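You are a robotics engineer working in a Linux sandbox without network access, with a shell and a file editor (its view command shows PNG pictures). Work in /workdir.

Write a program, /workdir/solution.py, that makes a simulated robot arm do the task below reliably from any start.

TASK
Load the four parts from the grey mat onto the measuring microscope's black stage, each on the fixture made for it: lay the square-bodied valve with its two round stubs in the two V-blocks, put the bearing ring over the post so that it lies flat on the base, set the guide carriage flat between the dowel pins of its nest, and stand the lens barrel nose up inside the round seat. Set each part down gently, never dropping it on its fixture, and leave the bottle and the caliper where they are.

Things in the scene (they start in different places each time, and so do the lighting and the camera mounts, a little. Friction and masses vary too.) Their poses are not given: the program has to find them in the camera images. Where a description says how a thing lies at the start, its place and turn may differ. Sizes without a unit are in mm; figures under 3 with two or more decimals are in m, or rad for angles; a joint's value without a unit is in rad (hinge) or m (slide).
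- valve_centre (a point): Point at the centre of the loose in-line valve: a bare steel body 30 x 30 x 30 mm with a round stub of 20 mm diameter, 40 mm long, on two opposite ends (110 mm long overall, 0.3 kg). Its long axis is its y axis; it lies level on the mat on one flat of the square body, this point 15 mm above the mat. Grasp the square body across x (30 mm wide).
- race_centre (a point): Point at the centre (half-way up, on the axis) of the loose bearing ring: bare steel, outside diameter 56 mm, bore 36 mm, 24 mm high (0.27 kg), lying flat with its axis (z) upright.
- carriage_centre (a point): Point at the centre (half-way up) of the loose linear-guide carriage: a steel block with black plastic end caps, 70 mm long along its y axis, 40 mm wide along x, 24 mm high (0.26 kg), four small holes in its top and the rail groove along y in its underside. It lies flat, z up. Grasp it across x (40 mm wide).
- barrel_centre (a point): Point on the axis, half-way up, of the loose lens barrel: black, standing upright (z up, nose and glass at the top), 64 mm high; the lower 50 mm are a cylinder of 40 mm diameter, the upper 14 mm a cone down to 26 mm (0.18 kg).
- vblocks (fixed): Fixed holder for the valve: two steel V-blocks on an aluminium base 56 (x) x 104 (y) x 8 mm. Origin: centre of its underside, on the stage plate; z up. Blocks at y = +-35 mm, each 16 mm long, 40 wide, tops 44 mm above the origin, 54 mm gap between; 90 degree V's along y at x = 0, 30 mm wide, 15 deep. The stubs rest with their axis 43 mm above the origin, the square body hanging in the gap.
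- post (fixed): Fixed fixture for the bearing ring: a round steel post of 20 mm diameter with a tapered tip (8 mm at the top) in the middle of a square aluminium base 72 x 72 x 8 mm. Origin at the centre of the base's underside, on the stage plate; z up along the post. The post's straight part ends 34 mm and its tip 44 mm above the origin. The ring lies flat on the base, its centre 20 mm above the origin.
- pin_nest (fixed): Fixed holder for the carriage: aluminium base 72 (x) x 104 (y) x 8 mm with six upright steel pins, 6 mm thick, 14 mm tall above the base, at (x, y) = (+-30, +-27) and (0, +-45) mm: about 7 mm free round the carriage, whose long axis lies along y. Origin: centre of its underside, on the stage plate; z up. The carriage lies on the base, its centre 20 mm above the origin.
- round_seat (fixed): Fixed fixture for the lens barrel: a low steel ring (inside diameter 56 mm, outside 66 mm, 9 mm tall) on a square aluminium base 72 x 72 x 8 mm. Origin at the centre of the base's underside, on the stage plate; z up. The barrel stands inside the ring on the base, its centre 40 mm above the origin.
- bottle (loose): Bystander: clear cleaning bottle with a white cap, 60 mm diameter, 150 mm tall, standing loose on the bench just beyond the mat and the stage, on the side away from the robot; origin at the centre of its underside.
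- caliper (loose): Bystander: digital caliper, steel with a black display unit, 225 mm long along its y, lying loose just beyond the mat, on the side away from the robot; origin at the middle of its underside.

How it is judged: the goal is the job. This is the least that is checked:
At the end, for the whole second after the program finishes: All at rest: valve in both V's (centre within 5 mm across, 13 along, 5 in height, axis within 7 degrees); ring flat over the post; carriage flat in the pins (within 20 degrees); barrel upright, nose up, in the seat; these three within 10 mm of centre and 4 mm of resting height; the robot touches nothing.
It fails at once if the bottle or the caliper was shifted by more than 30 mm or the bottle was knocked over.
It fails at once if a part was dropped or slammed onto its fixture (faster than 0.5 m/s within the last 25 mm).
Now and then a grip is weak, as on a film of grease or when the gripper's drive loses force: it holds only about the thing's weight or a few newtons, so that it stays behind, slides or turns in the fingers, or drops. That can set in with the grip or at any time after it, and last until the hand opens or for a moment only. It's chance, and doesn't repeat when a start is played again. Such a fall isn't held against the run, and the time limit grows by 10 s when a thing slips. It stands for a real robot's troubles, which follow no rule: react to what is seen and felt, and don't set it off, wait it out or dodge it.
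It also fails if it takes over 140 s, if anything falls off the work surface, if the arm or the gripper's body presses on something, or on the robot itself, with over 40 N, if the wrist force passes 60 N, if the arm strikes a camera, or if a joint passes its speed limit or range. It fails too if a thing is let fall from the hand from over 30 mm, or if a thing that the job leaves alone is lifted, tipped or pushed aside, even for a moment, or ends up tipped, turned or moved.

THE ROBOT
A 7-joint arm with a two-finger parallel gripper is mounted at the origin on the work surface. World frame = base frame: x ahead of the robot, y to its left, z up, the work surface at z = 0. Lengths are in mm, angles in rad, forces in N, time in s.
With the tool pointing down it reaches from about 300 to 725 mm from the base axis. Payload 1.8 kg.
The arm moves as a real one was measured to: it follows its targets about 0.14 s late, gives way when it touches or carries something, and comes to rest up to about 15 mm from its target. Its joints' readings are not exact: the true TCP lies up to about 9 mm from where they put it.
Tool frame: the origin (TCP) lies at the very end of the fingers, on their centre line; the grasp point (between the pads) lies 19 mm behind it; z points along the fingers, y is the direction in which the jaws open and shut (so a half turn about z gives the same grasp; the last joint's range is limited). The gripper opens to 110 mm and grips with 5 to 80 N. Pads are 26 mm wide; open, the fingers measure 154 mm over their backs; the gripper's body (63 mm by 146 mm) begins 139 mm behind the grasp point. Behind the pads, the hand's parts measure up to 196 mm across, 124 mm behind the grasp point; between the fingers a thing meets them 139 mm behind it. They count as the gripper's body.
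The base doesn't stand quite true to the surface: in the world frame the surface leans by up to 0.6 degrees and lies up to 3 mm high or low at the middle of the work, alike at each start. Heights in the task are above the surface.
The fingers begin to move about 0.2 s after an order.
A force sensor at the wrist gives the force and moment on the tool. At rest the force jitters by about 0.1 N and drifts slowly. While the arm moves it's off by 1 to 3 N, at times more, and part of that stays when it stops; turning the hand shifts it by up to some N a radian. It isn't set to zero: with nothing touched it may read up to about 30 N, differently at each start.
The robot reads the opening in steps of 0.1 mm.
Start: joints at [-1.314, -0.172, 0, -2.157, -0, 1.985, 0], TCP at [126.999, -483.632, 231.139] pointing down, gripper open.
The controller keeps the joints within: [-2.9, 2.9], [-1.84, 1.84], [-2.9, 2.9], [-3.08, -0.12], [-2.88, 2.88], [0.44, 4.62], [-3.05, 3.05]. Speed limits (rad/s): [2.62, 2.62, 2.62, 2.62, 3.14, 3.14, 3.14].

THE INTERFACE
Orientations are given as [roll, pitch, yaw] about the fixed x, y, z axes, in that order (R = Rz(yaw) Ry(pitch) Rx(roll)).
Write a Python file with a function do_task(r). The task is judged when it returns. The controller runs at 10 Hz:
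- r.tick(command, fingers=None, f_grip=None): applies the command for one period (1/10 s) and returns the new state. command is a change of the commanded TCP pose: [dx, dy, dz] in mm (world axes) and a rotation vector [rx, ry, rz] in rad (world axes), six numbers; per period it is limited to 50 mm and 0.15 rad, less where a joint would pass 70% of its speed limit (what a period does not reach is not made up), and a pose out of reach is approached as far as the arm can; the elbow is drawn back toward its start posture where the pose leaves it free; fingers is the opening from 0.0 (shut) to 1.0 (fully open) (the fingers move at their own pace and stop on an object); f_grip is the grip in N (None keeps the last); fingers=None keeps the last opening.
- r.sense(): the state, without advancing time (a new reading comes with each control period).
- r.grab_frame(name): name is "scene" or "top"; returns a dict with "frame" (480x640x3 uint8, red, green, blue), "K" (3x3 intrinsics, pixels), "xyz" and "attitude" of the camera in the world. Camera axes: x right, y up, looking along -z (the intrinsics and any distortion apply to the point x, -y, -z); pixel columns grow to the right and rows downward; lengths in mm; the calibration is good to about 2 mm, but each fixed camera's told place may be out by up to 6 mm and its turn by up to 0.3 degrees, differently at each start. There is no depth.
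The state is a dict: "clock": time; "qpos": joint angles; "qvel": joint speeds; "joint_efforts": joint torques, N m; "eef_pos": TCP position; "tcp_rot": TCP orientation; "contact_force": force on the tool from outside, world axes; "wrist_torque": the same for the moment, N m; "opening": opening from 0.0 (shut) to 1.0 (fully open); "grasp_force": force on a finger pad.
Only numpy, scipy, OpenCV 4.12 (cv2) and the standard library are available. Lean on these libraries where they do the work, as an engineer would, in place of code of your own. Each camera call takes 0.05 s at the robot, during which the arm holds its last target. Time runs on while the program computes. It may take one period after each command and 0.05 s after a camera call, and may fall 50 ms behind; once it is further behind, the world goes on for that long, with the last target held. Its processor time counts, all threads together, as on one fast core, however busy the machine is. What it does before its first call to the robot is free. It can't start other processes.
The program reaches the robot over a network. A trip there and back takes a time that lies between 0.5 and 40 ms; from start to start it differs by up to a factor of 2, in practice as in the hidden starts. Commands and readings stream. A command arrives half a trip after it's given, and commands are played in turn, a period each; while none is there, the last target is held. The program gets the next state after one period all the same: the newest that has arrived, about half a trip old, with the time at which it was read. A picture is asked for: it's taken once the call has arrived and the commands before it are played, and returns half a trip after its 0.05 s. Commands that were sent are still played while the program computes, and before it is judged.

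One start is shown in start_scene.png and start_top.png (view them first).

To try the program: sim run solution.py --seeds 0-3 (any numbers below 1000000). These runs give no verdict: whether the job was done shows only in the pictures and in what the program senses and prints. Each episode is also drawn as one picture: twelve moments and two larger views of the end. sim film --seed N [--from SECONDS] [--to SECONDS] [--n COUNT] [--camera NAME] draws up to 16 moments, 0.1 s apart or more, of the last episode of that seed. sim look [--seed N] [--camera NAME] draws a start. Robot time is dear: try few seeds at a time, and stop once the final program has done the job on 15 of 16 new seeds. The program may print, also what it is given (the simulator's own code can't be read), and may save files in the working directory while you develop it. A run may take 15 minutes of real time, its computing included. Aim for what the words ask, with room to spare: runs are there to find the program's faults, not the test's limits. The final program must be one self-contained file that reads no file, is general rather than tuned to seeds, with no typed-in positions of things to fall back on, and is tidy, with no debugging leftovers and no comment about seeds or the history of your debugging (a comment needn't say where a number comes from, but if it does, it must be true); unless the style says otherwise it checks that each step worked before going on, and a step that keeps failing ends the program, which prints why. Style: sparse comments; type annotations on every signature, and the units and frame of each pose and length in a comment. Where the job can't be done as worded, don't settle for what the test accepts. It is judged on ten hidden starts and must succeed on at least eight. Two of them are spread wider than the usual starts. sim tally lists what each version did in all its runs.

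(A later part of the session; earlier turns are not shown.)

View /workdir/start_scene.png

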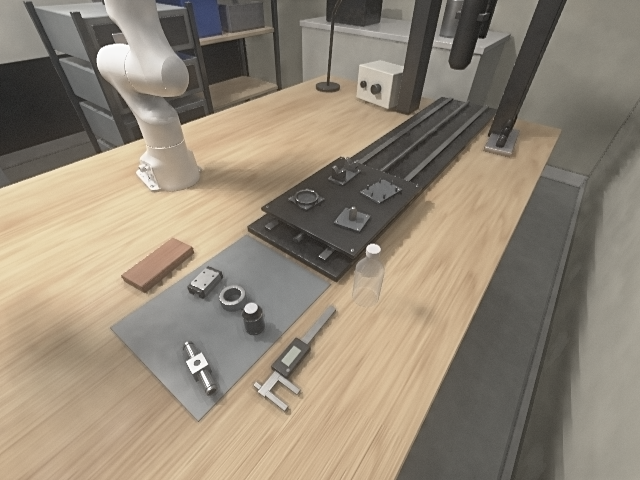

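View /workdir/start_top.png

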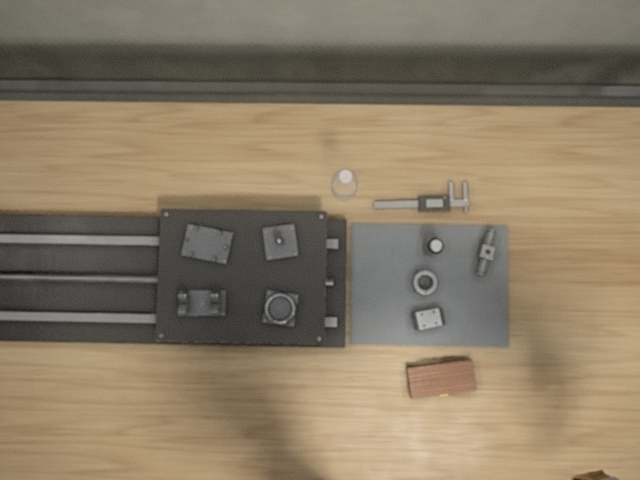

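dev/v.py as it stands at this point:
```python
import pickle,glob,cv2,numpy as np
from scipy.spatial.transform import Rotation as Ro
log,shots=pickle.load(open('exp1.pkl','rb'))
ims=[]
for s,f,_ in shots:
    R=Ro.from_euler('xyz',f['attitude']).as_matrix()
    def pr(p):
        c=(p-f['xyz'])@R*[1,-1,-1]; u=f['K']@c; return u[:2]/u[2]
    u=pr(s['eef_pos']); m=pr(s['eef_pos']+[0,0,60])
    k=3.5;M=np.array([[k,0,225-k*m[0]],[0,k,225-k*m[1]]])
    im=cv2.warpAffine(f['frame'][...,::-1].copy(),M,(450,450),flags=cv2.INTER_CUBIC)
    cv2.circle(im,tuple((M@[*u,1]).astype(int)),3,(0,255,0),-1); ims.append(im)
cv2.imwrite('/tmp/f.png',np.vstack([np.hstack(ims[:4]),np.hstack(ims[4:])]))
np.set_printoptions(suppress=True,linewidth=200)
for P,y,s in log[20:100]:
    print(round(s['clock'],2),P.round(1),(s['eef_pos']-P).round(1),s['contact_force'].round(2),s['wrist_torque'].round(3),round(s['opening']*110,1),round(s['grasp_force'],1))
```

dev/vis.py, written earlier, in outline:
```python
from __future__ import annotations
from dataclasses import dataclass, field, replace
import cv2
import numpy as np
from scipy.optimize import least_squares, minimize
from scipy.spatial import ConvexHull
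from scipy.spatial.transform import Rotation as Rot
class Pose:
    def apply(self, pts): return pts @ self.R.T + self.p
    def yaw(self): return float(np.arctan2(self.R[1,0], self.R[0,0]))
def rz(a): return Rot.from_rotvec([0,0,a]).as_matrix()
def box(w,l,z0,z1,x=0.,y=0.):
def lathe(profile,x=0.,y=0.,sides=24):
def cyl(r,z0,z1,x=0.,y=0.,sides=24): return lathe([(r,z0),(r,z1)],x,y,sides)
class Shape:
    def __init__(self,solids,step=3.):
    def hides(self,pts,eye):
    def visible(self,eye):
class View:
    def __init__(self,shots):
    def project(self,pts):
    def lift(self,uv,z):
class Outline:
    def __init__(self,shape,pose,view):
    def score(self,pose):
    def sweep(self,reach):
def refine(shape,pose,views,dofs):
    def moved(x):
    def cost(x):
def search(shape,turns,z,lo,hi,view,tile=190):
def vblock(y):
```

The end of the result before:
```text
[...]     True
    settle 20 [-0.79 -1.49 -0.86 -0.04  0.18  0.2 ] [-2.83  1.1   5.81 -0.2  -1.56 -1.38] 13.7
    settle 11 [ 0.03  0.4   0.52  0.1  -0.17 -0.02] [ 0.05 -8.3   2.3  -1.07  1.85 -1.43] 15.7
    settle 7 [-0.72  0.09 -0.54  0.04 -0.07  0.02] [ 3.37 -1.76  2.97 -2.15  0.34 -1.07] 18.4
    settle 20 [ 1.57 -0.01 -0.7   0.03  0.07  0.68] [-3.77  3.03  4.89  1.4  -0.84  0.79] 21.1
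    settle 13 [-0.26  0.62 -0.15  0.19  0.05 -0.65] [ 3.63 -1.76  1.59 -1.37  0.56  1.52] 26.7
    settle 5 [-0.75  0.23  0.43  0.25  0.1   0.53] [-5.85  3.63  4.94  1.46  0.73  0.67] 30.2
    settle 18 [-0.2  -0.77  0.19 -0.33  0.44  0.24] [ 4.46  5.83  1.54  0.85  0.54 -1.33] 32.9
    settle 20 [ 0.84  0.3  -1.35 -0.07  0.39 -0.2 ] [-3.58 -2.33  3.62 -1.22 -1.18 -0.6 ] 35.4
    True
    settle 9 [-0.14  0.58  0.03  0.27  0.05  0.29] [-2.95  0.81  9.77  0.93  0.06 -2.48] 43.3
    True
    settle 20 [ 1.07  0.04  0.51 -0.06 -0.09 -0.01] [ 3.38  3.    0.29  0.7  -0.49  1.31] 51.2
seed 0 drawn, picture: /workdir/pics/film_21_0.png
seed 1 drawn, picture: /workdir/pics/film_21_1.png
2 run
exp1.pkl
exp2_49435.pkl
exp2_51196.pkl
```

```bash
cd /workdir; cat > dev/v.py <<'E'
import pickle,numpy as np
np.set_printoptions(suppress=True,precision=1,linewidth=200)
for f in ('exp2_51196.pkl','exp2_49435.pkl'):
    first,log,ev=pickle.load(open(f,'rb'))
    for t,i,s,_,_ in ev: print(t,i,s['eef_pos'],s['contact_force'],round(s['opening']*110,1),s['grasp_force'])
def show(a,b):
    for p,trim,e,s in log[a:b]: print(round(s['clock'],1),p,s['eef_pos'],'tr',trim*[1,1,1,100,100,100],'e',e*[1,1,1,100,100,100],'F',s['contact_force'],round(s['opening']*110,1),round(s['grasp_force'],1))
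    print()
show(ev[1][1]-24,ev[2][1]); show(ev[5][1]-20,ev[7][1])
E
python3 dev/v.py
```

```text
air 30 [ 496.2 -380.8  100.3] [ 1.5  4.  -7.4] 30.0 0.0
air 47 [ 495.7 -380.6   25.5] [ 1.5  3.9 -7.5] 30.0 0.0
mat 65 [ 493.4 -378.6    8.6] [-0.4  5.3 -4.7] 30.0 1.5316095489515646
air 99 [ 496.4 -379.5   25.4] [ 2.3  4.7 -8.2] 30.0 0.0
air 170 [608.  267.7 149. ] [ 2.3  4.8 -7.5] 60.0 0.0
air 188 [608.2 267.2  88.2] [ 2.5  4.8 -8. ] 60.0 0.0
pinch post 198 [607.1 266.6  88.4] [ 2.4  5.  -7.6] 17.0 19.97989571219655
pinch post2 204 [607.2 266.5  88.3] [ 1.3  5.7 -4.8] 17.0 19.972108826964494
air 245 [608.3 266.3  87.9] [ 1.   3.3 -7.8] 60.0 0.0
pinch post 255 [607.  269.3  87.7] [ 0.7  4.  -7.3] 17.1 19.98175024453758
pinch post2 261 [607.  269.2  87.6] [-0.7  4.1 -3. ] 17.1 19.980243072714075
air 316 [617.6  91.1 100.7] [ 1.1  3.5 -7.8] 95.0 0.0
stage 339 [618.4  91.1  70. ] [-0.5  3.8 -2.6] 95.0 2.6306579167703603
pinch seat 361 [618.   91.3  82.4] [ 1.2  3.7 -7.6] 62.1 20.000055229575082
air 390 [618.4  89.9  99.8] [ 2.3  4.5 -8. ] 95.0 0.0
stage 416 [618.6  91.   70.6] [ 0.3  4.6 -2.8] 95.0 2.3661552000248776
pinch seat 437 [618.7  91.2  81.8] [  3.8   5.  -10.6] 62.1 19.97673378442414
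air 467 [618.1  90.6 149.2] [ 2.6  4.8 -7.5] 95.0 0.0
air 40 [ 427.3 -266.    98.8] [ 0.9 -3.4 -2.1] 30.0 0.0
air 67 [ 426.  -267.    25.7] [ 1.  -3.5 -1.8] 30.0 0.0
mat 86 [ 424.4 -264.4    7.6] [-1.6 -2.   3.4] 30.0 2.579742504749447
air 120 [ 427.3 -264.6   25.9] [ 0.8 -4.3 -1.9] 30.0 0.0
air 166 [590.6  97.  150.5] [ 1.2 -4.6 -1.8] 60.0 0.0
air 192 [588.3  97.1  88.7] [ 0.8 -4.2 -2. ] 60.0 0.0
pinch post 202 [596.3  99.7  89.6] [ 2.6 -3.2 -0.2] 16.9 20.002277116582263
pinch post2 208 [596.5  99.7  89.6] [ 0.4 -3.3  1.6] 16.9 20.001914332533488
air 244 [590.2  96.4  88.1] [ 0.6 -3.1 -1.9] 60.0 0.0
pinch post 254 [593.3  88.1  87.9] [ 1.2 -5.1 -1.5] 17.0 19.989947901349296
pinch post2 260 [593.3  87.9  87.9] [ 0.5 -2.5  0.5] 17.0 20.014755382571394
air 327 [460.5  92.  101.3] [ 1.1 -3.2 -1.9] 95.0 0.0
stage 348 [463.   92.5  75.6] [-0.2 -3.3  2.1] 95.0 2.0053626626031473
pinch seat 370 [463.1  92.3  88.2] [ 0.8 -3.  -2.1] 0.5 0.0
air 402 [461.5  91.7 100. ] [ 0.8 -3.8 -1.9] 95.0 0.0
stage 426 [462.   93.   76.5] [-0.8 -4.6  2.4] 95.0 2.1907994896173477
pinch seat 447 [461.8  93.4  87.9] [ 0.8 -4.5 -1.9] 0.5 0.0
air 477 [460.3  92.2 149.5] [ 0.7 -4.2 -2. ] 95.0 0.0
5.8 [ 426.5 -266.1   54.5] [ 427.  -267.    88.8] tr [-0.6 -3.4  3.7 -1.   1.2 -1.1] e [-0.6  0.9 -3.6 -0.  -0.4  0.2] F [ 0.4 -3.3 -1.4] 30.0 0.0
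5.9 [ 426.5 -266.1   39.9] [ 427.3 -267.4   75. ] tr [-0.7 -3.2  3.  -1.   1.1 -1. ] e [-0.8  1.3 -4.5  0.1 -0.3  0.2] F [ 0.1 -2.8 -2.1] 30.0 0.0
6.0 [ 426.5 -266.1   29.2] [ 426.8 -267.    57.9] tr [-0.8 -3.1  2.5 -1.   1.1 -1. ] e [-0.3  1.  -3.4 -0.  -0.4  0.2] F [ 0.7 -2.5 -2. ] 30.0 0.0
6.1 [ 426.5 -266.1   25. ] [ 425.9 -266.2   41.5] tr [-0.7 -3.   2.2 -1.1  1.  -1. ] e [ 0.6  0.1 -1.6 -0.3 -0.7  0.2] F [ 1.2 -2.4 -2.7] 30.0 0.0
6.2 [ 426.5 -266.1   25. ] [ 425.3 -265.4   29.8] tr [-0.3 -3.2  2.  -1.3  0.7 -0.9] e [ 1.2 -0.6 -0.6 -0.7 -1.   0.2] F [ 0.7 -2.5 -1.9] 30.0 0.0
6.3 [ 426.5 -266.1   25. ] [ 425.3 -265.2   24.2] tr [ 0.1 -3.5  2.3 -1.5  0.3 -0.9] e [ 1.2 -0.9  0.8 -0.9 -1.2  0.2] F [ 0.6 -3.5 -3.4] 30.0 0.0
6.4 [ 426.5 -266.1   25. ] [ 426.1 -265.6   23.7] tr [ 0.2 -3.6  2.7 -1.8  0.  -0.8] e [ 0.4 -0.5  1.3 -0.7 -1.   0.1] F [ 1.  -3.3 -1.3] 30.0 0.0
6.5 [ 426.5 -266.1   25. ] [ 427.5 -266.4   24.1] tr [-0.1 -3.5  2.9 -1.9 -0.1 -0.8] e [-1.   0.3  0.9 -0.5 -0.6  0.1] F [ 0.9 -3.7 -1.9] 30.0 0.0
6.6 [ 426.5 -266.1   25. ] [ 428.6 -267.    24.4] tr [-0.7 -3.3  3.1 -2.  -0.2 -0.8] e [-2.1  0.9  0.6 -0.2 -0.3  0.1] F [ 0.9 -3.3 -2.2] 30.0 0.0
6.7 [ 426.5 -266.1   25. ] [ 429.3 -267.4   24.5] tr [-1.6 -2.9  3.3 -2.  -0.3 -0.8] e [-2.8  1.3  0.5 -0.1 -0.1  0. ] F [ 0.7 -3.8 -1.8] 30.0 0.0
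6.8 [ 426.5 -266.1   25. ] [ 429.6 -267.7   24.6] tr [-2.5 -2.4  3.4 -2.  -0.3 -0.8] e [-3.1  1.6  0.4  0.  -0.   0. ] F [ 1.  -3.3 -2.2] 30.0 0.0
6.9 [ 426.5 -266.1   25. ] [ 429.4 -267.8   24.4] tr [-3.4 -1.8  3.6 -2.  -0.3 -0.8] e [-2.9  1.8  0.6  0.1 -0.   0.1] F [ 0.6 -3.2 -2.1] 30.0 0.0
7.0 [ 426.5 -266.1   25. ] [ 428.9 -267.7   23.9] tr [-4.1 -1.4  3.9 -2.  -0.3 -0.7] e [-2.4  1.6  1.1  0.1 -0.1  0.1] F [ 1.1 -3.4 -1.8] 30.0 0.0
7.1 [ 426.5 -266.1   25. ] [ 428.2 -267.5   23.3] tr [-4.6 -0.9  4.4 -1.9 -0.4 -0.7] e [-1.7  1.4  1.7  0.1 -0.1  0.1] F [ 0.5 -3.  -1.7] 30.0 0.0
7.2 [ 426.5 -266.1   25. ] [ 427.5 -267.2   22.7] tr [-4.9 -0.6  5.1 -1.9 -0.4 -0.7] e [-1.   1.1  2.3  0.1 -0.2  0.1] F [ 1.  -3.2 -2.1] 30.0 0.0
7.3 [ 426.5 -266.1   25. ] [ 427.1 -267.    22.4] tr [-5.1 -0.3  5.9 -1.9 -0.5 -0.7] e [-0.6  0.9  2.6  0.1 -0.3  0.1] F [ 0.8 -3.8 -1.8] 30.0 0.0
7.4 [ 426.5 -266.1   25. ] [ 426.8 -266.9   22.5] tr [-5.2 -0.1  6.7 -1.9 -0.6 -0.6] e [-0.3  0.8  2.5  0.1 -0.3  0.1] F [ 0.8 -3.6 -2. ] 30.0 0.0
7.5 [ 426.5 -266.1   25. ] [ 426.7 -266.9   23.1] tr [-5.2  0.2  7.2 -1.8 -0.7 -0.6] e [-0.2  0.8  1.9  0.2 -0.2  0.1] F [ 0.7 -3.5 -1.8] 30.0 0.0
7.6 [ 426.5 -266.1   25. ] [ 426.6 -266.9   24. ] tr [-5.3  0.4  7.5 -1.7 -0.7 -0.6] e [-0.1  0.9  1.   0.3 -0.1  0.1] F [ 0.6 -3.4 -2.3] 30.0 0.0
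7.7 [ 426.5 -266.1   25. ] [ 426.6 -267.    24.8] tr [-5.3  0.7  7.6 -1.6 -0.7 -0.6] e [-0.1  0.9  0.2  0.4 -0.1  0. ] F [ 1.1 -3.4 -1.7] 30.0 0.0
7.8 [ 426.5 -266.1   25. ] [ 426.5 -267.    25.5] tr [-5.3  1.   7.4 -1.5 -0.7 -0.6] e [ 0.   1.  -0.5  0.5  0.   0. ] F [ 0.8 -3.4 -1.4] 30.0 0.0
7.9 [ 426.5 -266.1   25. ] [ 426.3 -267.    25.8] tr [-5.2  1.3  7.2 -1.3 -0.7 -0.6] e [ 0.2  1.  -0.8  0.5  0.   0. ] F [ 0.8 -3.6 -1.9] 30.0 0.0
8.0 [ 426.5 -266.1   25. ] [ 426.1 -267.    25.8] tr [-5.1  1.6  7.  -1.2 -0.7 -0.6] e [ 0.3  0.9 -0.8  0.5  0.   0. ] F [ 1.  -3.4 -1.7] 30.0 0.0
8.1 [ 426.5 -266.1   25. ] [ 426.  -267.    25.7] tr [-5.   1.9  6.7 -1.  -0.7 -0.6] e [ 0.5  0.9 -0.7  0.5 -0.   0. ] F [ 1.  -3.5 -1.8] 30.0 0.0
8.3 [ 426.5 -266.1   23. ] [ 425.8 -266.9   25.5] tr [-4.7  2.1  6.7 -0.9 -0.7 -0.5] e [ 0.7  0.9 -0.5  0.5 -0.1  0. ] F [ 1.4 -3.7 -1.8] 30.0 0.0
8.4 [ 426.5 -266.1   21. ] [ 425.3 -266.7   25.2] tr [-4.4  2.3  6.7 -0.7 -0.8 -0.5] e [ 1.2  0.6 -0.2  0.5 -0.1  0. ] F [ 0.9 -3.4 -2. ] 30.0 0.0
8.5 [ 426.5 -266.1   19. ] [ 424.5 -266.2   24.6] tr [-3.8  2.3  6.7 -0.6 -0.8 -0.5] e [ 2.   0.2 -1.6  0.4 -0.3  0. ] F [ 0.8 -3.1 -2.2] 30.0 0.0
8.6 [ 426.5 -266.1   17. ] [ 423.8 -265.8   23.9] tr [-3.   2.3  6.7 -0.5 -0.9 -0.5] e [ 2.7 -0.2 -2.9  0.4 -0.3  0. ] F [ 0.7 -3.4 -1.8] 30.0 0.0
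8.7 [ 426.5 -266.1   15. ] [ 423.4 -265.6   23.2] tr [-2.   2.1  6.7 -0.3 -1.  -0.5] e [ 3.1 -0.5 -4.2  0.5 -0.3  0. ] F [ 1.  -3.6 -2.1] 30.0 0.0
8.8 [ 426.5 -266.1   13. ] [ 423.2 -265.5   22.6] tr [-1.   2.   6.7 -0.2 -1.1 -0.5] e [ 3.3 -0.6 -5.6  0.5 -0.2  0. ] F [ 1.  -3.6 -1.8] 30.0 0.0
8.9 [ 426.5 -266.1   11. ] [ 423.2 -265.4   22.1] tr [-0.1  1.8  6.7  0.  -1.1 -0.5] e [ 3.3 -0.6 -7.1  0.6 -0.1  0. ] F [ 0.6 -3.5 -1.9] 30.0 0.0
9.0 [ 426.5 -266.1    9. ] [ 423.4 -265.5   21.3] tr [ 0.9  1.6  6.7  0.2 -1.1 -0.5] e [ 3.1 -0.5 -8.3  0.6  0.   0. ] F [ 1.  -3.6 -1.9] 30.0 0.0
9.1 [ 426.5 -266.1    7. ] [ 423.7 -265.5   19.8] tr [ 1.7  1.5  6.7  0.4 -1.1 -0.5] e [ 2.8 -0.5 -8.8  0.6  0.1  0.1] F [ 1.  -3.3 -1.4] 30.0 0.0
9.2 [ 426.5 -266.1    5. ] [ 423.8 -265.3   17.7] tr [ 2.5  1.2  6.7  0.5 -1.  -0.4] e [ 2.7 -0.8 -8.7  0.5  0.1  0.2] F [ 1.2 -3.2 -1.6] 30.0 0.0
9.3 [ 426.5 -266.1    3. ] [ 423.9 -264.8   15.2] tr [ 3.3  0.8  6.7  0.6 -1.  -0.3] e [ 2.6 -1.2 -8.2  0.3  0.   0.3] F [ 0.6 -3.7 -1.9] 30.0 0.0
9.4 [ 426.5 -266.1    1. ] [ 423.9 -264.5   12.7] tr [ 4.1  0.4  6.7  0.7 -1.  -0.2] e [ 2.6 -1.6 -7.7  0.2  0.   0.4] F [ 0.6 -3.3 -1.6] 30.0 0.0
9.5 [ 426.5 -266.1   -1. ] [ 423.9 -264.2   10.4] tr [ 4.9 -0.2  6.7  0.7 -1.  -0.1] e [ 2.6 -1.8 -7.4  0.1 -0.   0.5] F [ 1.  -3.2 -1.8] 30.0 0.0
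9.6 [ 426.5 -266.1   -3. ] [ 424.  -264.2    8.3] tr [ 5.6 -0.7  6.7  0.7 -1.   0.1] e [ 2.5 -1.9 -7.3  0.  -0.   0.5] F [ 0.8 -3.6 -2. ] 30.0 0.0
9.7 [ 426.5 -266.1   -5. ] [ 424.4 -264.4    7.5] tr [ 6.3 -1.2  6.7  0.7 -1.   0.2] e [ 2.1 -1.7 -8.5  0.   0.   0.5] F [-1.1 -2.   4.4] 30.0 2.6
9.8 [ 426.5 -266.1   -5. ] [ 424.4 -264.4    7.6] tr [ 6.3 -1.2  6.7  0.7 -1.   0.2] e [  2.1  -1.6 -10.6   0.1   0.    0.5] F [-1.6 -1.8  3.5] 30.0 2.5
9.9 [ 426.5 -266.1   -5. ] [ 424.4 -264.4    7.6] tr [ 6.3 -1.2  6.7  0.7 -1.   0.2] e [  2.1  -1.6 -12.6   0.1   0.1   0.4] F [-1.6 -1.7  3.3] 30.0 2.5
10.0 [ 426.5 -266.1   -5. ] [ 424.4 -264.4    7.6] tr [ 6.3 -1.2  6.7  0.7 -1.   0.2] e [  2.1  -1.6 -12.6   0.    0.1   0.4] F [-1.4 -2.   3.3] 30.0 2.6
10.1 [ 426.5 -266.1   -5. ] [ 424.4 -264.4    7.6] tr [ 6.3 -1.2  6.7  0.7 -1.   0.2] e [  2.1  -1.6 -12.6   0.    0.1   0.4] F [-1.6 -2.   3.4] 30.0 2.6

19.2 [589.9  97.1  88. ] [591.7  97.5  91.6] tr [ 1.6 -2.4  3.2 -1.9 -0.5 -1. ] e [-1.8 -0.4  1.   0.1 -1.3  0.1] F [ 1.8 -5.  -3.2] 60.0 0.0
19.3 [589.9  97.1  88. ] [591.3  97.5  86.1] tr [ 1.2 -2.5  3.8 -1.8 -0.9 -0.9] e [-1.4 -0.4  1.9  0.1 -1.4  0.1] F [ 0.7 -4.5 -2.8] 60.0 0.0
19.4 [589.9  97.1  88. ] [592.   97.4  85.7] tr [ 0.5 -2.6  4.5 -1.8 -1.3 -0.9] e [-2.1 -0.4  2.3  0.2 -1.2  0.1] F [ 0.9 -4.3 -1.7] 60.0 0.0
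19.5 [589.9  97.1  88. ] [593.6  97.7  85.9] tr [-0.6 -2.8  5.1 -1.7 -1.5 -0.9] e [-3.7 -0.6  2.1  0.3 -0.7  0. ] F [ 1.  -4.7 -2. ] 60.0 0.0
19.6 [589.9  97.1  88. ] [594.8  97.7  86.1] tr [-2.  -3.   5.7 -1.6 -1.6 -0.9] e [-4.9 -0.7  1.9  0.3 -0.3  0. ] F [ 0.6 -4.4 -1.9] 60.0 0.0
19.7 [589.9  97.1  88. ] [595.3  97.5  86.2] tr [-3.7 -3.1  6.2 -1.5 -1.6 -0.9] e [-5.4 -0.4  1.8  0.4 -0.1  0. ] F [ 0.7 -4.4 -1.9] 60.0 0.0
19.8 [589.9  97.1  88. ] [594.8  96.9  86.3] tr [-5.1 -3.1  6.7 -1.3 -1.6 -0.9] e [-4.9  0.1  1.7  0.5  0.1  0. ] F [ 1.1 -4.4 -2.1] 60.0 0.0
19.9 [589.9  97.1  88. ] [593.6  96.2  86.7] tr [-6.3 -2.8  7.2 -1.1 -1.6 -0.9] e [-3.7  0.9  1.3  0.7  0.1  0. ] F [ 0.7 -4.4 -2.1] 60.0 0.0
20.0 [589.9  97.1  88. ] [592.2  95.4  87.3] tr [-6.9 -2.3  7.4 -0.9 -1.5 -0.9] e [-2.3  1.6  0.7  0.8  0.2  0.1] F [ 0.5 -4.3 -2. ] 60.0 0.0
20.1 [589.9  97.1  88. ] [590.8  94.8  88. ] tr [-7.2 -1.6  7.3 -0.6 -1.4 -0.9] e [-0.9  2.3 -0.   1.   0.2  0.1] F [ 0.4 -4.1 -1.7] 60.0 0.0
20.2 [589.9  97.1  88. ] [589.8  94.3  88.7] tr [-7.2 -0.8  7.1 -0.3 -1.3 -0.8] e [ 0.1  2.8 -0.7  1.1  0.3  0.1] F [ 0.9 -3.7 -2. ] 60.0 0.0
20.3 [589.9  97.1  88. ] [589.2  94.   89. ] tr [-7.   0.1  6.8  0.1 -1.3 -0.8] e [ 0.7  3.1 -1.   1.2  0.3  0.1] F [ 0.8 -4.3 -2.1] 60.0 0.0
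20.4 [589.9  97.1  88. ] [588.9  93.9  89. ] tr [-6.7  1.1  6.5  0.5 -1.2 -0.8] e [ 0.9  3.2 -1.   1.2  0.3  0.1] F [ 0.9 -4.  -2.3] 60.0 0.0
20.5 [589.9  97.1  88. ] [588.8  94.4  88.9] tr [-6.4  1.9  6.3  0.8 -1.1 -0.7] e [ 1.1  2.7 -0.9  1.1  0.3  0.3] F [ 0.9 -4.2 -1.9] 60.0 0.0
20.6 [589.9  97.1  88. ] [588.7  95.1  88.8] tr [-6.   2.5  6.   1.  -1.  -0.6] e [ 1.2  1.9 -0.8  0.8  0.2  0.5] F [ 0.8 -4.6 -2. ] 60.0 0.0
20.7 [589.9  97.1  88. ] [588.5  95.9  88.8] tr [-5.6  2.8  5.8  1.2 -1.  -0.3] e [ 1.3  1.2 -0.8  0.5  0.2  0.8] F [ 0.8 -4.5 -1.7] 60.0 0.0
20.8 [589.9  97.1  88. ] [588.4  96.5  88.8] tr [-5.2  3.   5.5  1.3 -0.9 -0. ] e [ 1.5  0.6 -0.8  0.4  0.1  1. ] F [ 0.8 -4.8 -1.8] 60.0 0.0
20.9 [589.9  97.1  88. ] [588.4  96.9  88.8] tr [-4.7  3.   5.3  1.4 -0.9  0.3] e [ 1.5  0.2 -0.8  0.2  0.1  1.1] F [ 0.9 -4.6 -2.1] 60.0 0.0
21.0 [589.9  97.1  88. ] [588.3  97.1  88.7] tr [-4.2  3.   5.1  1.4 -0.9  0.6] e [ 1.6 -0.  -0.7  0.1  0.1  0.9] F [ 0.8 -4.3 -2. ] 60.0 0.0
21.1 [589.9  97.1  88. ] [588.3  97.1  88.7] tr [-3.8  3.   4.9  1.4 -0.8  0.8] e [ 1.6 -0.  -0.7  0.   0.1  0.7] F [ 0.8 -4.2 -2. ] 60.0 0.0
21.4 [589.9  97.1  88. ] [588.4  96.8  88.7] tr [-3.8  3.   4.9  1.4 -0.8  0.8] e [ 1.5  0.3 -0.7 -0.   0.1  0.3] F [ 0.9 -4.3 -2.2] 60.0 0.0
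21.5 [589.9  97.1  88. ] [588.4  96.7  88.6] tr [-3.8  3.   4.9  1.4 -0.8  0.8] e [ 1.5  0.4 -0.6 -0.   0.1  0.2] F [ 0.7 -4.2 -1.8] 60.0 0.0
21.6 [589.9  97.1  88. ] [588.4  96.7  88.6] tr [-3.8  3.   4.9  1.4 -0.8  0.8] e [ 1.5  0.4 -0.6 -0.   0.1  0.1] F [ 0.8 -4.4 -1.9] 40.2 0.0
21.7 [589.9  97.1  88. ] [596.4  99.7  89.6] tr [-3.8  3.   4.9  1.4 -0.8  0.8] e [-6.5 -2.7 -1.6 -0.7  2.3 -0. ] F [ 2.3 -3.4 -0.4] 16.9 20.0
21.8 [589.9  97.1  88. ] [596.4  99.8  89.7] tr [-3.8  3.   4.9  1.4 -0.8  0.8] e [-6.5 -2.7 -1.7 -0.7  2.3  0. ] F [ 2.7 -3.5 -2.9] 16.9 20.0
21.9 [589.9  97.1  88. ] [596.4  99.7  89.7] tr [-3.8  3.   4.9  1.4 -0.8  0.8] e [-6.5 -2.7 -1.7 -0.7  2.3 -0. ] F [ 2.6 -3.2 -2. ] 16.9 20.0
22.0 [589.9  97.1  88. ] [596.4  99.7  89.7] tr [-3.8  3.   4.9  1.4 -0.8  0.8] e [-6.5 -2.7 -1.7 -0.6  2.3 -0. ] F [ 2.6 -3.4 -1.6] 16.9 20.0
22.1 [589.9  97.1  88. ] [596.4  99.7  89.6] tr [-3.8  3.   4.9  1.4 -0.8  0.8] e [-6.5 -2.7 -1.6 -0.6  2.3 -0. ] F [ 2.4 -3.4 -1.3] 16.9 20.0
22.2 [589.9  97.1  88. ] [596.4  99.7  89.6] tr [-3.8  3.   4.9  1.4 -0.8  0.8] e [-6.5 -2.7 -1.6 -0.6  2.3 -0. ] F [ 2.6 -3.4 -0.7] 16.9 20.0
22.3 [589.9  97.1  88. ] [596.3  99.7  89.6] tr [-3.8  3.   4.9  1.4 -0.8  0.8] e [-6.5 -2.7 -1.6 -0.6  2.3  0. ] F [ 2.6 -3.2 -0.2] 16.9 20.0
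22.5 [596.3  99.7  89.6] [596.4  99.7  89.6] tr [0. 0. 0. 0. 0. 0.] e [-0.  0.  0.  0.  0. -0.] F [ 2.1 -3.3  0.4] 16.9 20.0
22.6 [596.3  99.7  89.6] [596.4  99.7  89.6] tr [0. 0. 0. 0. 0. 0.] e [-0.1 -0.   0.   0.1  0.  -0. ] F [ 0.9 -3.4  1.1] 16.9 20.0
22.7 [596.3  99.7  89.6] [596.5  99.7  89.6] tr [0. 0. 0. 0. 0. 0.] e [-0.1  0.   0.   0.2  0.1 -0.1] F [ 0.7 -3.7  1.4] 16.9 20.0
22.8 [596.3  99.7  89.6] [596.5  99.7  89.6] tr [0. 0. 0. 0. 0. 0.] e [-0.1  0.   0.   0.2  0.1 -0.1] F [ 0.6 -3.4  1.4] 16.9 20.0
22.9 [596.3  99.7  89.6] [596.5  99.7  89.6] tr [0. 0. 0. 0. 0. 0.] e [-0.1  0.   0.   0.3  0.1 -0.1] F [ 0.6 -3.1  1.4] 16.9 20.0
23.0 [596.3  99.7  89.6] [596.5  99.7  89.6] tr [0. 0. 0. 0. 0. 0.] e [-0.1  0.   0.   0.3  0.1 -0.1] F [ 0.4 -3.3  1.6] 16.9 20.0
```

```bash
cd /workdir; cat >> dev/vis.py <<'E'
NAMES=('ring','valve','carriage','barrel','seat','post','nest','vblocks')
def register(top,sc,out):
    obs=[]
    for n in NAMES:
        p=out[n]; s,sh=Outline(SH[n],p,sc).sweep(11)
        s,q=refine(SH[n],Pose(sc.lift(sc.project(p.p)+sh,p.p[2]),p.R),[sc],[0,1]); obs.append((n,top.project(p.p),sc.project(q.p),p.p[2]))
    def res(x):
        for v,e in ((top,x[:6]),(sc,x[6:12])): v.pose=Pose(v.told.p+e[:3]*3.5,Rot.from_rotvec(e[3:]*.003).as_matrix()@v.told.R)
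        return np.r_[np.concatenate([sc.project(top.lift(a,z+(x[12]-2 if z>60 else 0)))-b for n,a,b,z in obs])/.4,x]
    r=least_squares(res,np.zeros(13),loss='soft_l1'); res(r.x)
    for n,a,b,z in obs:
        out[n]=refine(SH[n],Pose(top.lift(a,z+(r.x[12]-2 if z>60 else 0)),out[n].R),[top,sc],[0,1,5])[1]
def fingers(gap,P=(2,15,27,35,39,13,13,120)):
    prof=[(0,P[0]),(25,P[1]),(55,P[2]),(85,P[3]),(P[7],P[4])]
    return Shape([np.array([[a*(P[5]+(P[6]-P[5])*d/120),s*(gap/2+y),-d] for d,t in prof for y in (0,t) for a in (-1,1)]) for s in (-1,1)])
E
cat > dev/t2.py <<'E'
import sys; sys.path.insert(0,'dev')
from vis import *
import pickle,glob,time
np.set_printoptions(suppress=True,precision=1,linewidth=200)
def pose(s): return Pose(s['eef_pos'],Rot.from_euler('xyz',s['tcp_rot']).as_matrix())
items=[]
for f in ('exp2_51196.pkl','exp2_49435.pkl','exp1.pkl'):
    if f=='exp1.pkl':
        first=pickle.load(open('exp2_51196.pkl','rb'))[0]; ev=[('air',0,s,a,b) for s,a,b in pickle.load(open(f,'rb'))[1]]
    else: first,log,ev=pickle.load(open(f,'rb'))
    top,sc=View(first['top']),View(first['scene']); o=survey(top,False); register(top,sc,o)
    for t,i,s,a,b in ev:
        v=View([a]); v.pose=sc.pose; items.append([f,t,s,v,pose(s),o])
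def fit(P,first=False):
    for it in items:
        f,t,s,v,p,o=it; sh=fingers(s['opening']*110+(3 if s['grasp_force']>10 else 0),P)
        if first: _,d=Outline(sh,p,v).sweep(9); p=Pose(v.lift(v.project(p.p)+d,p.p[2]),p.R)
        it[4]=refine(sh,p,[v],[0,1])[1]
P=np.array((2,15,27,35,39,13,13,120.)); fit(P,True)
for k in range(3):
    use=[it for it in items if it[1]=='air']
    c=lambda P:-np.mean([Outline(fingers(s['opening']*110,np.abs(P)),p,v).score(p) for f,t,s,v,p,o in use[k::2]])
    r=minimize(c,P,method='Nelder-Mead',options=dict(initial_simplex=np.vstack([P,P+2*np.eye(8)]),maxfev=150)); P=np.abs(r.x); print(P,r.fun); fit(P)
ims=[]
for f,t,s,v,p,o in items:
    sh=fingers(s['opening']*110,P); O=Outline(sh,p,v)
    z=pose(s).p[2]
    print(f,t,s['eef_pos'],round(O.score(p),2),'off@z-6',v.lift(v.project(p.p),z-6)-pose(s).p, 'px',v.project(p.p)-v.project(pose(s).p), ('jaw', round(float(pose(s).R[:,1]@(o[t.split()[1][:4]].p-pose(s).p)),1),pose(s).R[:,1].round(2).tolist()) if 'pinch' in t else '')
    if t=='air' :
        m=v.project(p.p+[0,0,60]);k=3;M=np.array([[k,0,150-k*m[0]],[0,k,150-k*m[1]]])
        im=cv2.warpAffine(v.image.astype('u1')[...,::-1].copy(),M,(300,300),flags=cv2.INTER_CUBIC)
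        for u in O.uv: u=(M@[*u,1]).round().astype(int); im[u[1]%300,u[0]%300]=(0,255,0)
        ims.append(im)
cv2.imwrite('/tmp/o.png',np.vstack([np.hstack(ims[i:i+6]) for i in range(0,24,6)]))
E
OMP_NUM_THREADS=1 python3 dev/t2.py
```

View /tmp/o.png

```text
[  2.2  14.7  26.3  37.   38.3  11.9  13.  119.6] -0.41906853193201093
[  1.9  14.9  26.2  37.1  38.5  11.8  12.8 119.4] -0.46112705920269903
[  2.4  14.8  27.1  37.4  38.3  11.5  12.5 119.1] -0.4150258946548589
exp2_51196.pkl air [ 496.2 -380.8  100.3] 0.52 off@z-6 [-3.4 -0.9 -6. ] px [-0.2  1.3] 
exp2_51196.pkl air [ 495.7 -380.6   25.5] 0.48 off@z-6 [-6.5 -0.1 -6. ] px [-0.9 -0.3] 
exp2_51196.pkl mat [ 493.4 -378.6    8.6] 0.45 off@z-6 [-6.  -0.3 -6. ] px [-0.9 -0. ] 
exp2_51196.pkl air [ 496.4 -379.5   25.4] 0.26 off@z-6 [-5.8  0.  -6. ] px [-0.7 -0.1] 
exp2_51196.pkl air [608.  267.7 149. ] 0.52 off@z-6 [-0.9 -1.  -6. ] px [-0.8  2.1] 
exp2_51196.pkl air [608.2 267.2  88.2] 0.52 off@z-6 [-0.7 -2.5 -6. ] px [-0.9  2.2] 
exp2_51196.pkl pinch post [607.1 266.6  88.4] 0.49 off@z-6 [-0.4 -2.  -6. ] px [-0.7  2.1] ('jaw', 3.1, [-0.93, -0.36, -0.0])
exp2_51196.pkl pinch post2 [607.2 266.5  88.3] 0.47 off@z-6 [-0.5 -1.  -6. ] px [-0.6  1.9] ('jaw', 3.1, [-0.93, -0.36, -0.0])
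exp2_51196.pkl air [608.3 266.3  87.9] 0.33 off@z-6 [-0.8 -3.  -6. ] px [-1.1  2.2] 
exp2_51196.pkl pinch post [607.  269.3  87.7] 0.45 off@z-6 [-1.5 -3.1 -6. ] px [-1.3  2.2] ('jaw', 1.6, [0.35, -0.93, -0.0])
exp2_51196.pkl pinch post2 [607.  269.2  87.6] 0.44 off@z-6 [-1.5 -3.3 -6. ] px [-1.3  2.2] ('jaw', 1.4, [0.36, -0.93, 0.0])
exp2_51196.pkl air [617.6  91.1 100.7] 0.33 off@z-6 [ 0.3 -5.9 -6. ] px [-1.3  3.2] 
exp2_51196.pkl stage [618.4  91.1  70. ] 0.33 off@z-6 [ 0.2 -5.4 -6. ] px [-1.3  3. ] 
exp2_51196.pkl pinch seat [618.   91.3  82.4] 0.35 off@z-6 [-1.4 -2.8 -6. ] px [-1.2  2.3] ('jaw', 0.8, [0.36, -0.93, -0.0])
exp2_51196.pkl air [618.4  89.9  99.8] 0.45 off@z-6 [-2.8 -1.6 -6. ] px [-1.5  1.8] 
exp2_51196.pkl stage [618.6  91.   70.6] 0.45 off@z-6 [-3.2 -0.3 -6. ] px [-1.3  1.4] 
exp2_51196.pkl pinch seat [618.7  91.2  81.8] 0.47 off@z-6 [-3.8 -0.2 -6. ] px [-1.5  1.3] ('jaw', 4.5, [-0.93, -0.37, -0.0])
exp2_51196.pkl air [618.1  90.6 149.2] 0.5 off@z-6 [-2.2 -2.  -6. ] px [-1.4  2.2] 
exp2_49435.pkl air [ 427.3 -266.    98.8] 0.42 off@z-6 [-3.7  1.9 -6. ] px [0.6 0.8] 
exp2_49435.pkl air [ 426.  -267.    25.7] 0.44 off@z-6 [-4.5  2.9 -6. ] px [0.6 0.1] 
exp2_49435.pkl mat [ 424.4 -264.4    7.6] 0.43 off@z-6 [-5.   2.9 -6. ] px [ 0.4 -0.1] 
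exp2_49435.pkl air [ 427.3 -264.6   25.9] 0.44 off@z-6 [-4.1  2.2 -6. ] px [0.5 0.4] 
exp2_49435.pkl air [590.6  97.  150.5] 0.42 off@z-6 [-4.4  0.3 -6. ] px [-1.6  1.6] 
exp2_49435.pkl air [588.3  97.1  88.7] 0.47 off@z-6 [-5.2  0.  -6. ] px [-1.8  1.3] 
exp2_49435.pkl pinch post [596.3  99.7  89.6] 0.34 off@z-6 [-13.7  14.2  -6. ] px [-1.7 -2.5] ('jaw', 7.3, [-0.93, -0.36, -0.02])
exp2_49435.pkl pinch post2 [596.5  99.7  89.6] 0.41 off@z-6 [-4.6 -0.2 -6. ] px [-1.7  1.4] ('jaw', 7.4, [-0.93, -0.36, -0.02])
exp2_49435.pkl air [590.2  96.4  88.1] 0.31 off@z-6 [-4.9  0.2 -6. ] px [-1.7  1.3] 
exp2_49435.pkl pinch post [593.3  88.1  87.9] 0.32 off@z-6 [-1.  -4.9 -6. ] px [-1.5  2.8] ('jaw', -2.8, [0.37, -0.93, 0.02])
exp2_49435.pkl pinch post2 [593.3  87.9  87.9] 0.32 off@z-6 [-1.  -4.5 -6. ] px [-1.5  2.7] ('jaw', -3.1, [0.37, -0.93, 0.02])
exp2_49435.pkl air [460.5  92.  101.3] 0.53 off@z-6 [-5.6  0.4 -6. ] px [-1.5  1.2] 
exp2_49435.pkl stage [463.   92.5  75.6] 0.5 off@z-6 [-4.9 -0.7 -6. ] px [-1.5  1.4] 
exp2_49435.pkl pinch seat [463.1  92.3  88.2] 0.32 off@z-6 [-6.8  1.4 -6. ] px [-1.6  0.9] ('jaw', 6.9, [0.36, -0.93, 0.0])
exp2_49435.pkl air [461.5  91.7 100. ] 0.55 off@z-6 [-5.7  0.8 -6. ] px [-1.4  1.1] 
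exp2_49435.pkl stage [462.   93.   76.5] 0.49 off@z-6 [-5.7  1.2 -6. ] px [-1.3  1. ] 
exp2_49435.pkl pinch seat [461.8  93.4  87.9] 0.4 off@z-6 [-4.3  0.4 -6. ] px [-1.1  1.3] ('jaw', 0.3, [-0.93, -0.36, 0.0])
exp2_49435.pkl air [460.3  92.2 149.5] 0.56 off@z-6 [-4.  -0.5 -6. ] px [-1.3  1.7] 
exp1.pkl air [ 477.4 -273.9  197.6] 0.45 off@z-6 [-2.9 -1.1 -6. ] px [-0.4  2.2] 
exp1.pkl air [ 480.8 -276.3  108.4] 0.48 off@z-6 [-5.5 -0.5 -6. ] px [-1.1  0.9] 
exp1.pkl air [ 478.6 -280.3  108. ] 0.29 off@z-6 [-0.3 -3.2 -6. ] px [-0.6  3. ] 
exp1.pkl air [ 486.6 -105.3  195.5] 0.53 off@z-6 [-4.5 -0.7 -6. ] px [-1.3  1.8] 
exp1.pkl air [554.6 101.6 167.4] 0.44 off@z-6 [-2.7 -1.3 -6. ] px [-1.3  2. ] 
exp1.pkl air [426.2 258.9 165. ] 0.5 off@z-6 [-2.1  1.  -6. ] px [-0.4  1.7] 
exp1.pkl air [423.5 263.1 165.3] 0.48 off@z-6 [-1.5 -2.1 -6. ] px [-0.9  2.1] 
exp1.pkl air [558.  262.3 165.4] 0.31 off@z-6 [-0.5 -2.1 -6. ] px [-0.8  2.3]
```

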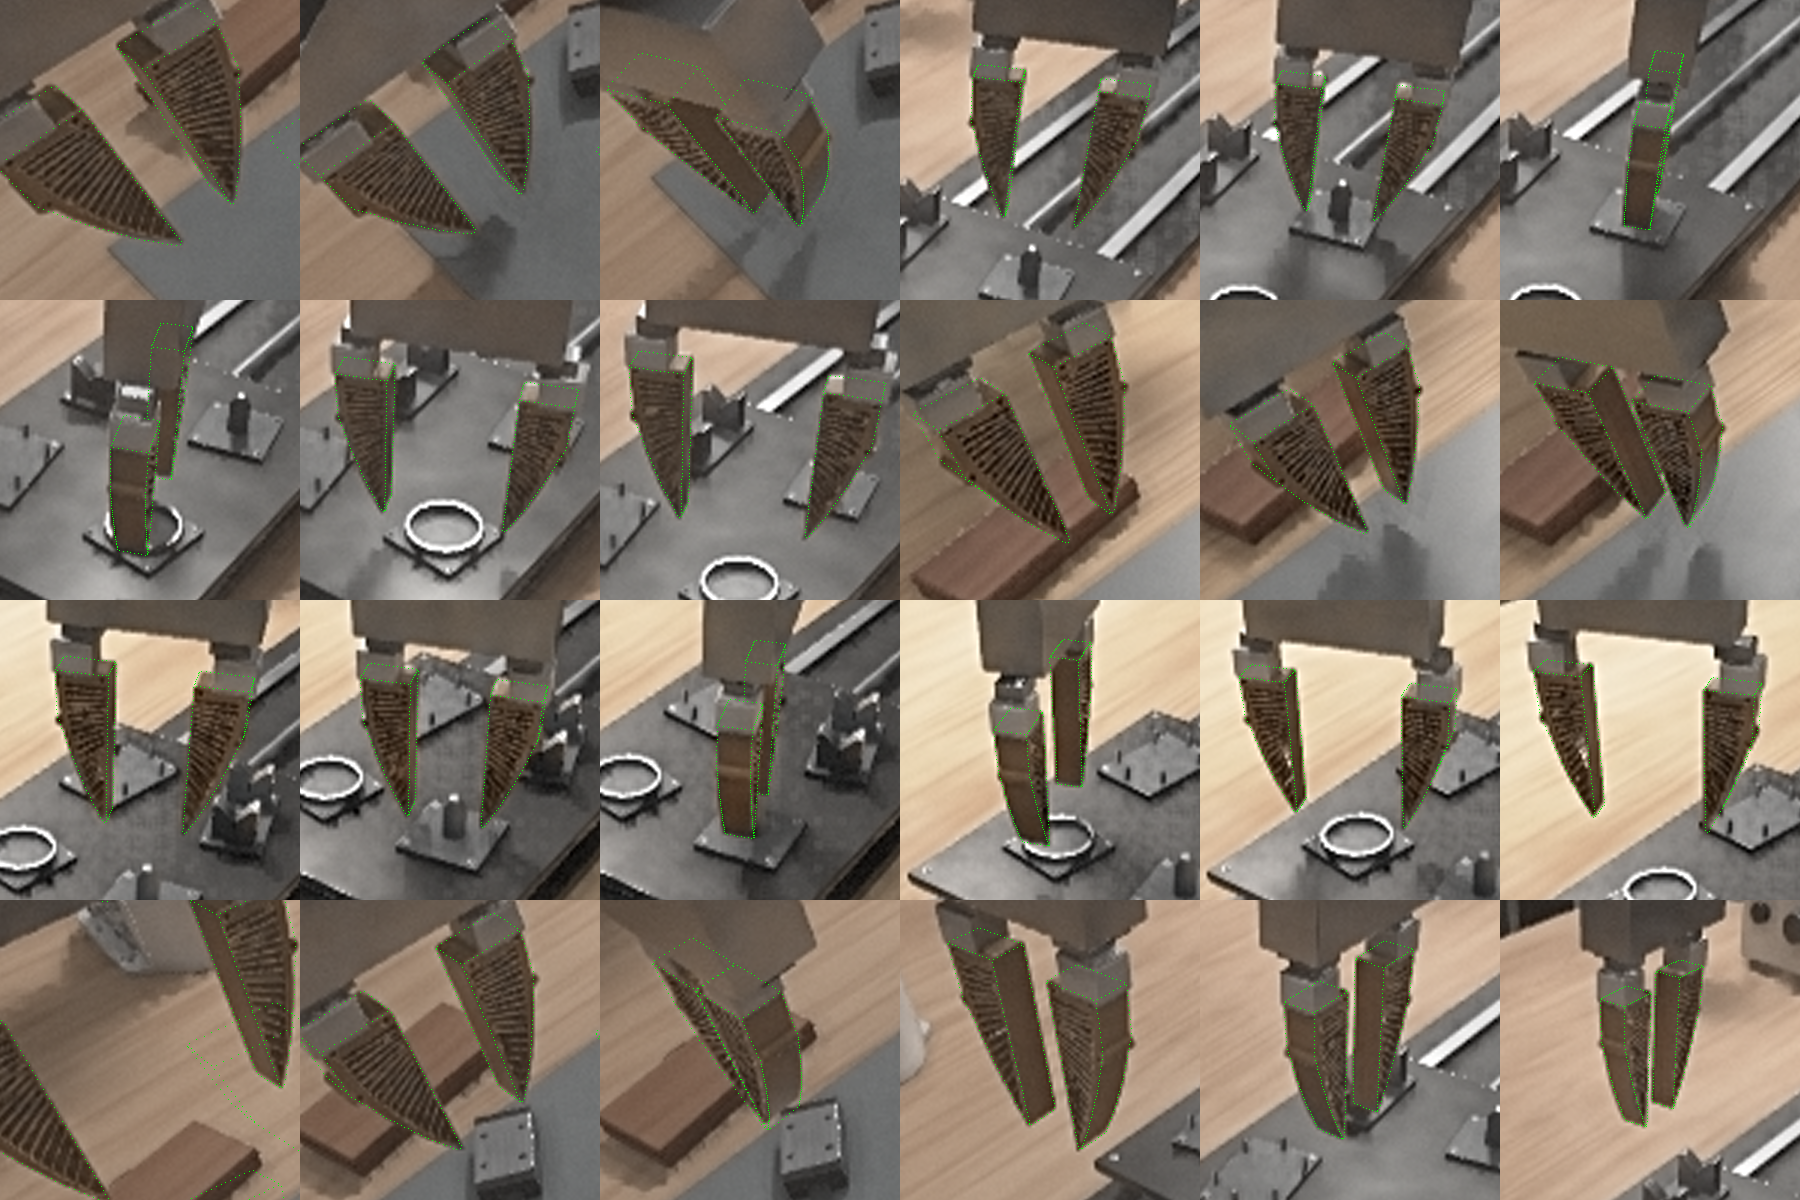

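```bash
cd /workdir; cat > dev/t3.py <<'E'
exec(open('dev/t2.py').read().split('for k in range(3)')[0])
P=np.array([2,15,27,37,38.5,12.5,13,119.5]);fit(P)
ims=[]
for f,t,s,v,p,o in items:
    if (t=='pinch post2' or t=='pinch seat' or (t=='air' and 85<s['eef_pos'][2]<90)) and s['opening']>.1:
        sh=fingers(s['opening']*110+(3 if s['grasp_force']>10 else 0),P); O=Outline(sh,p,v)
        m=v.project(p.p+[0,0,10]);k=7;M=np.array([[k,0,225-k*m[0]],[0,k,225-k*m[1]]])
        im=cv2.warpAffine(v.image.astype('u1')[...,::-1].copy(),M,(450,450),flags=cv2.INTER_CUBIC)
        im=cv2.convertScaleAbs(im,alpha=1.6)
        n='seat' if 'seat' in t else 'post'
        for uv,c in ((O.uv,(0,255,0)),(Outline(SH[n],o[n],v).uv,(0,0,255))):
          for u in uv:
            u=(M@[*u,1]).round().astype(int); cv2.circle(im,tuple(u),1,c,-1)
        ims.append(im)
ims+=[ims[0]*0]*4
cv2.imwrite('/tmp/o.png',np.vstack([np.hstack(ims[i:i+4]) for i in range(0,12,4)]))
E
python3 dev/t3.py
```

View /tmp/o.png

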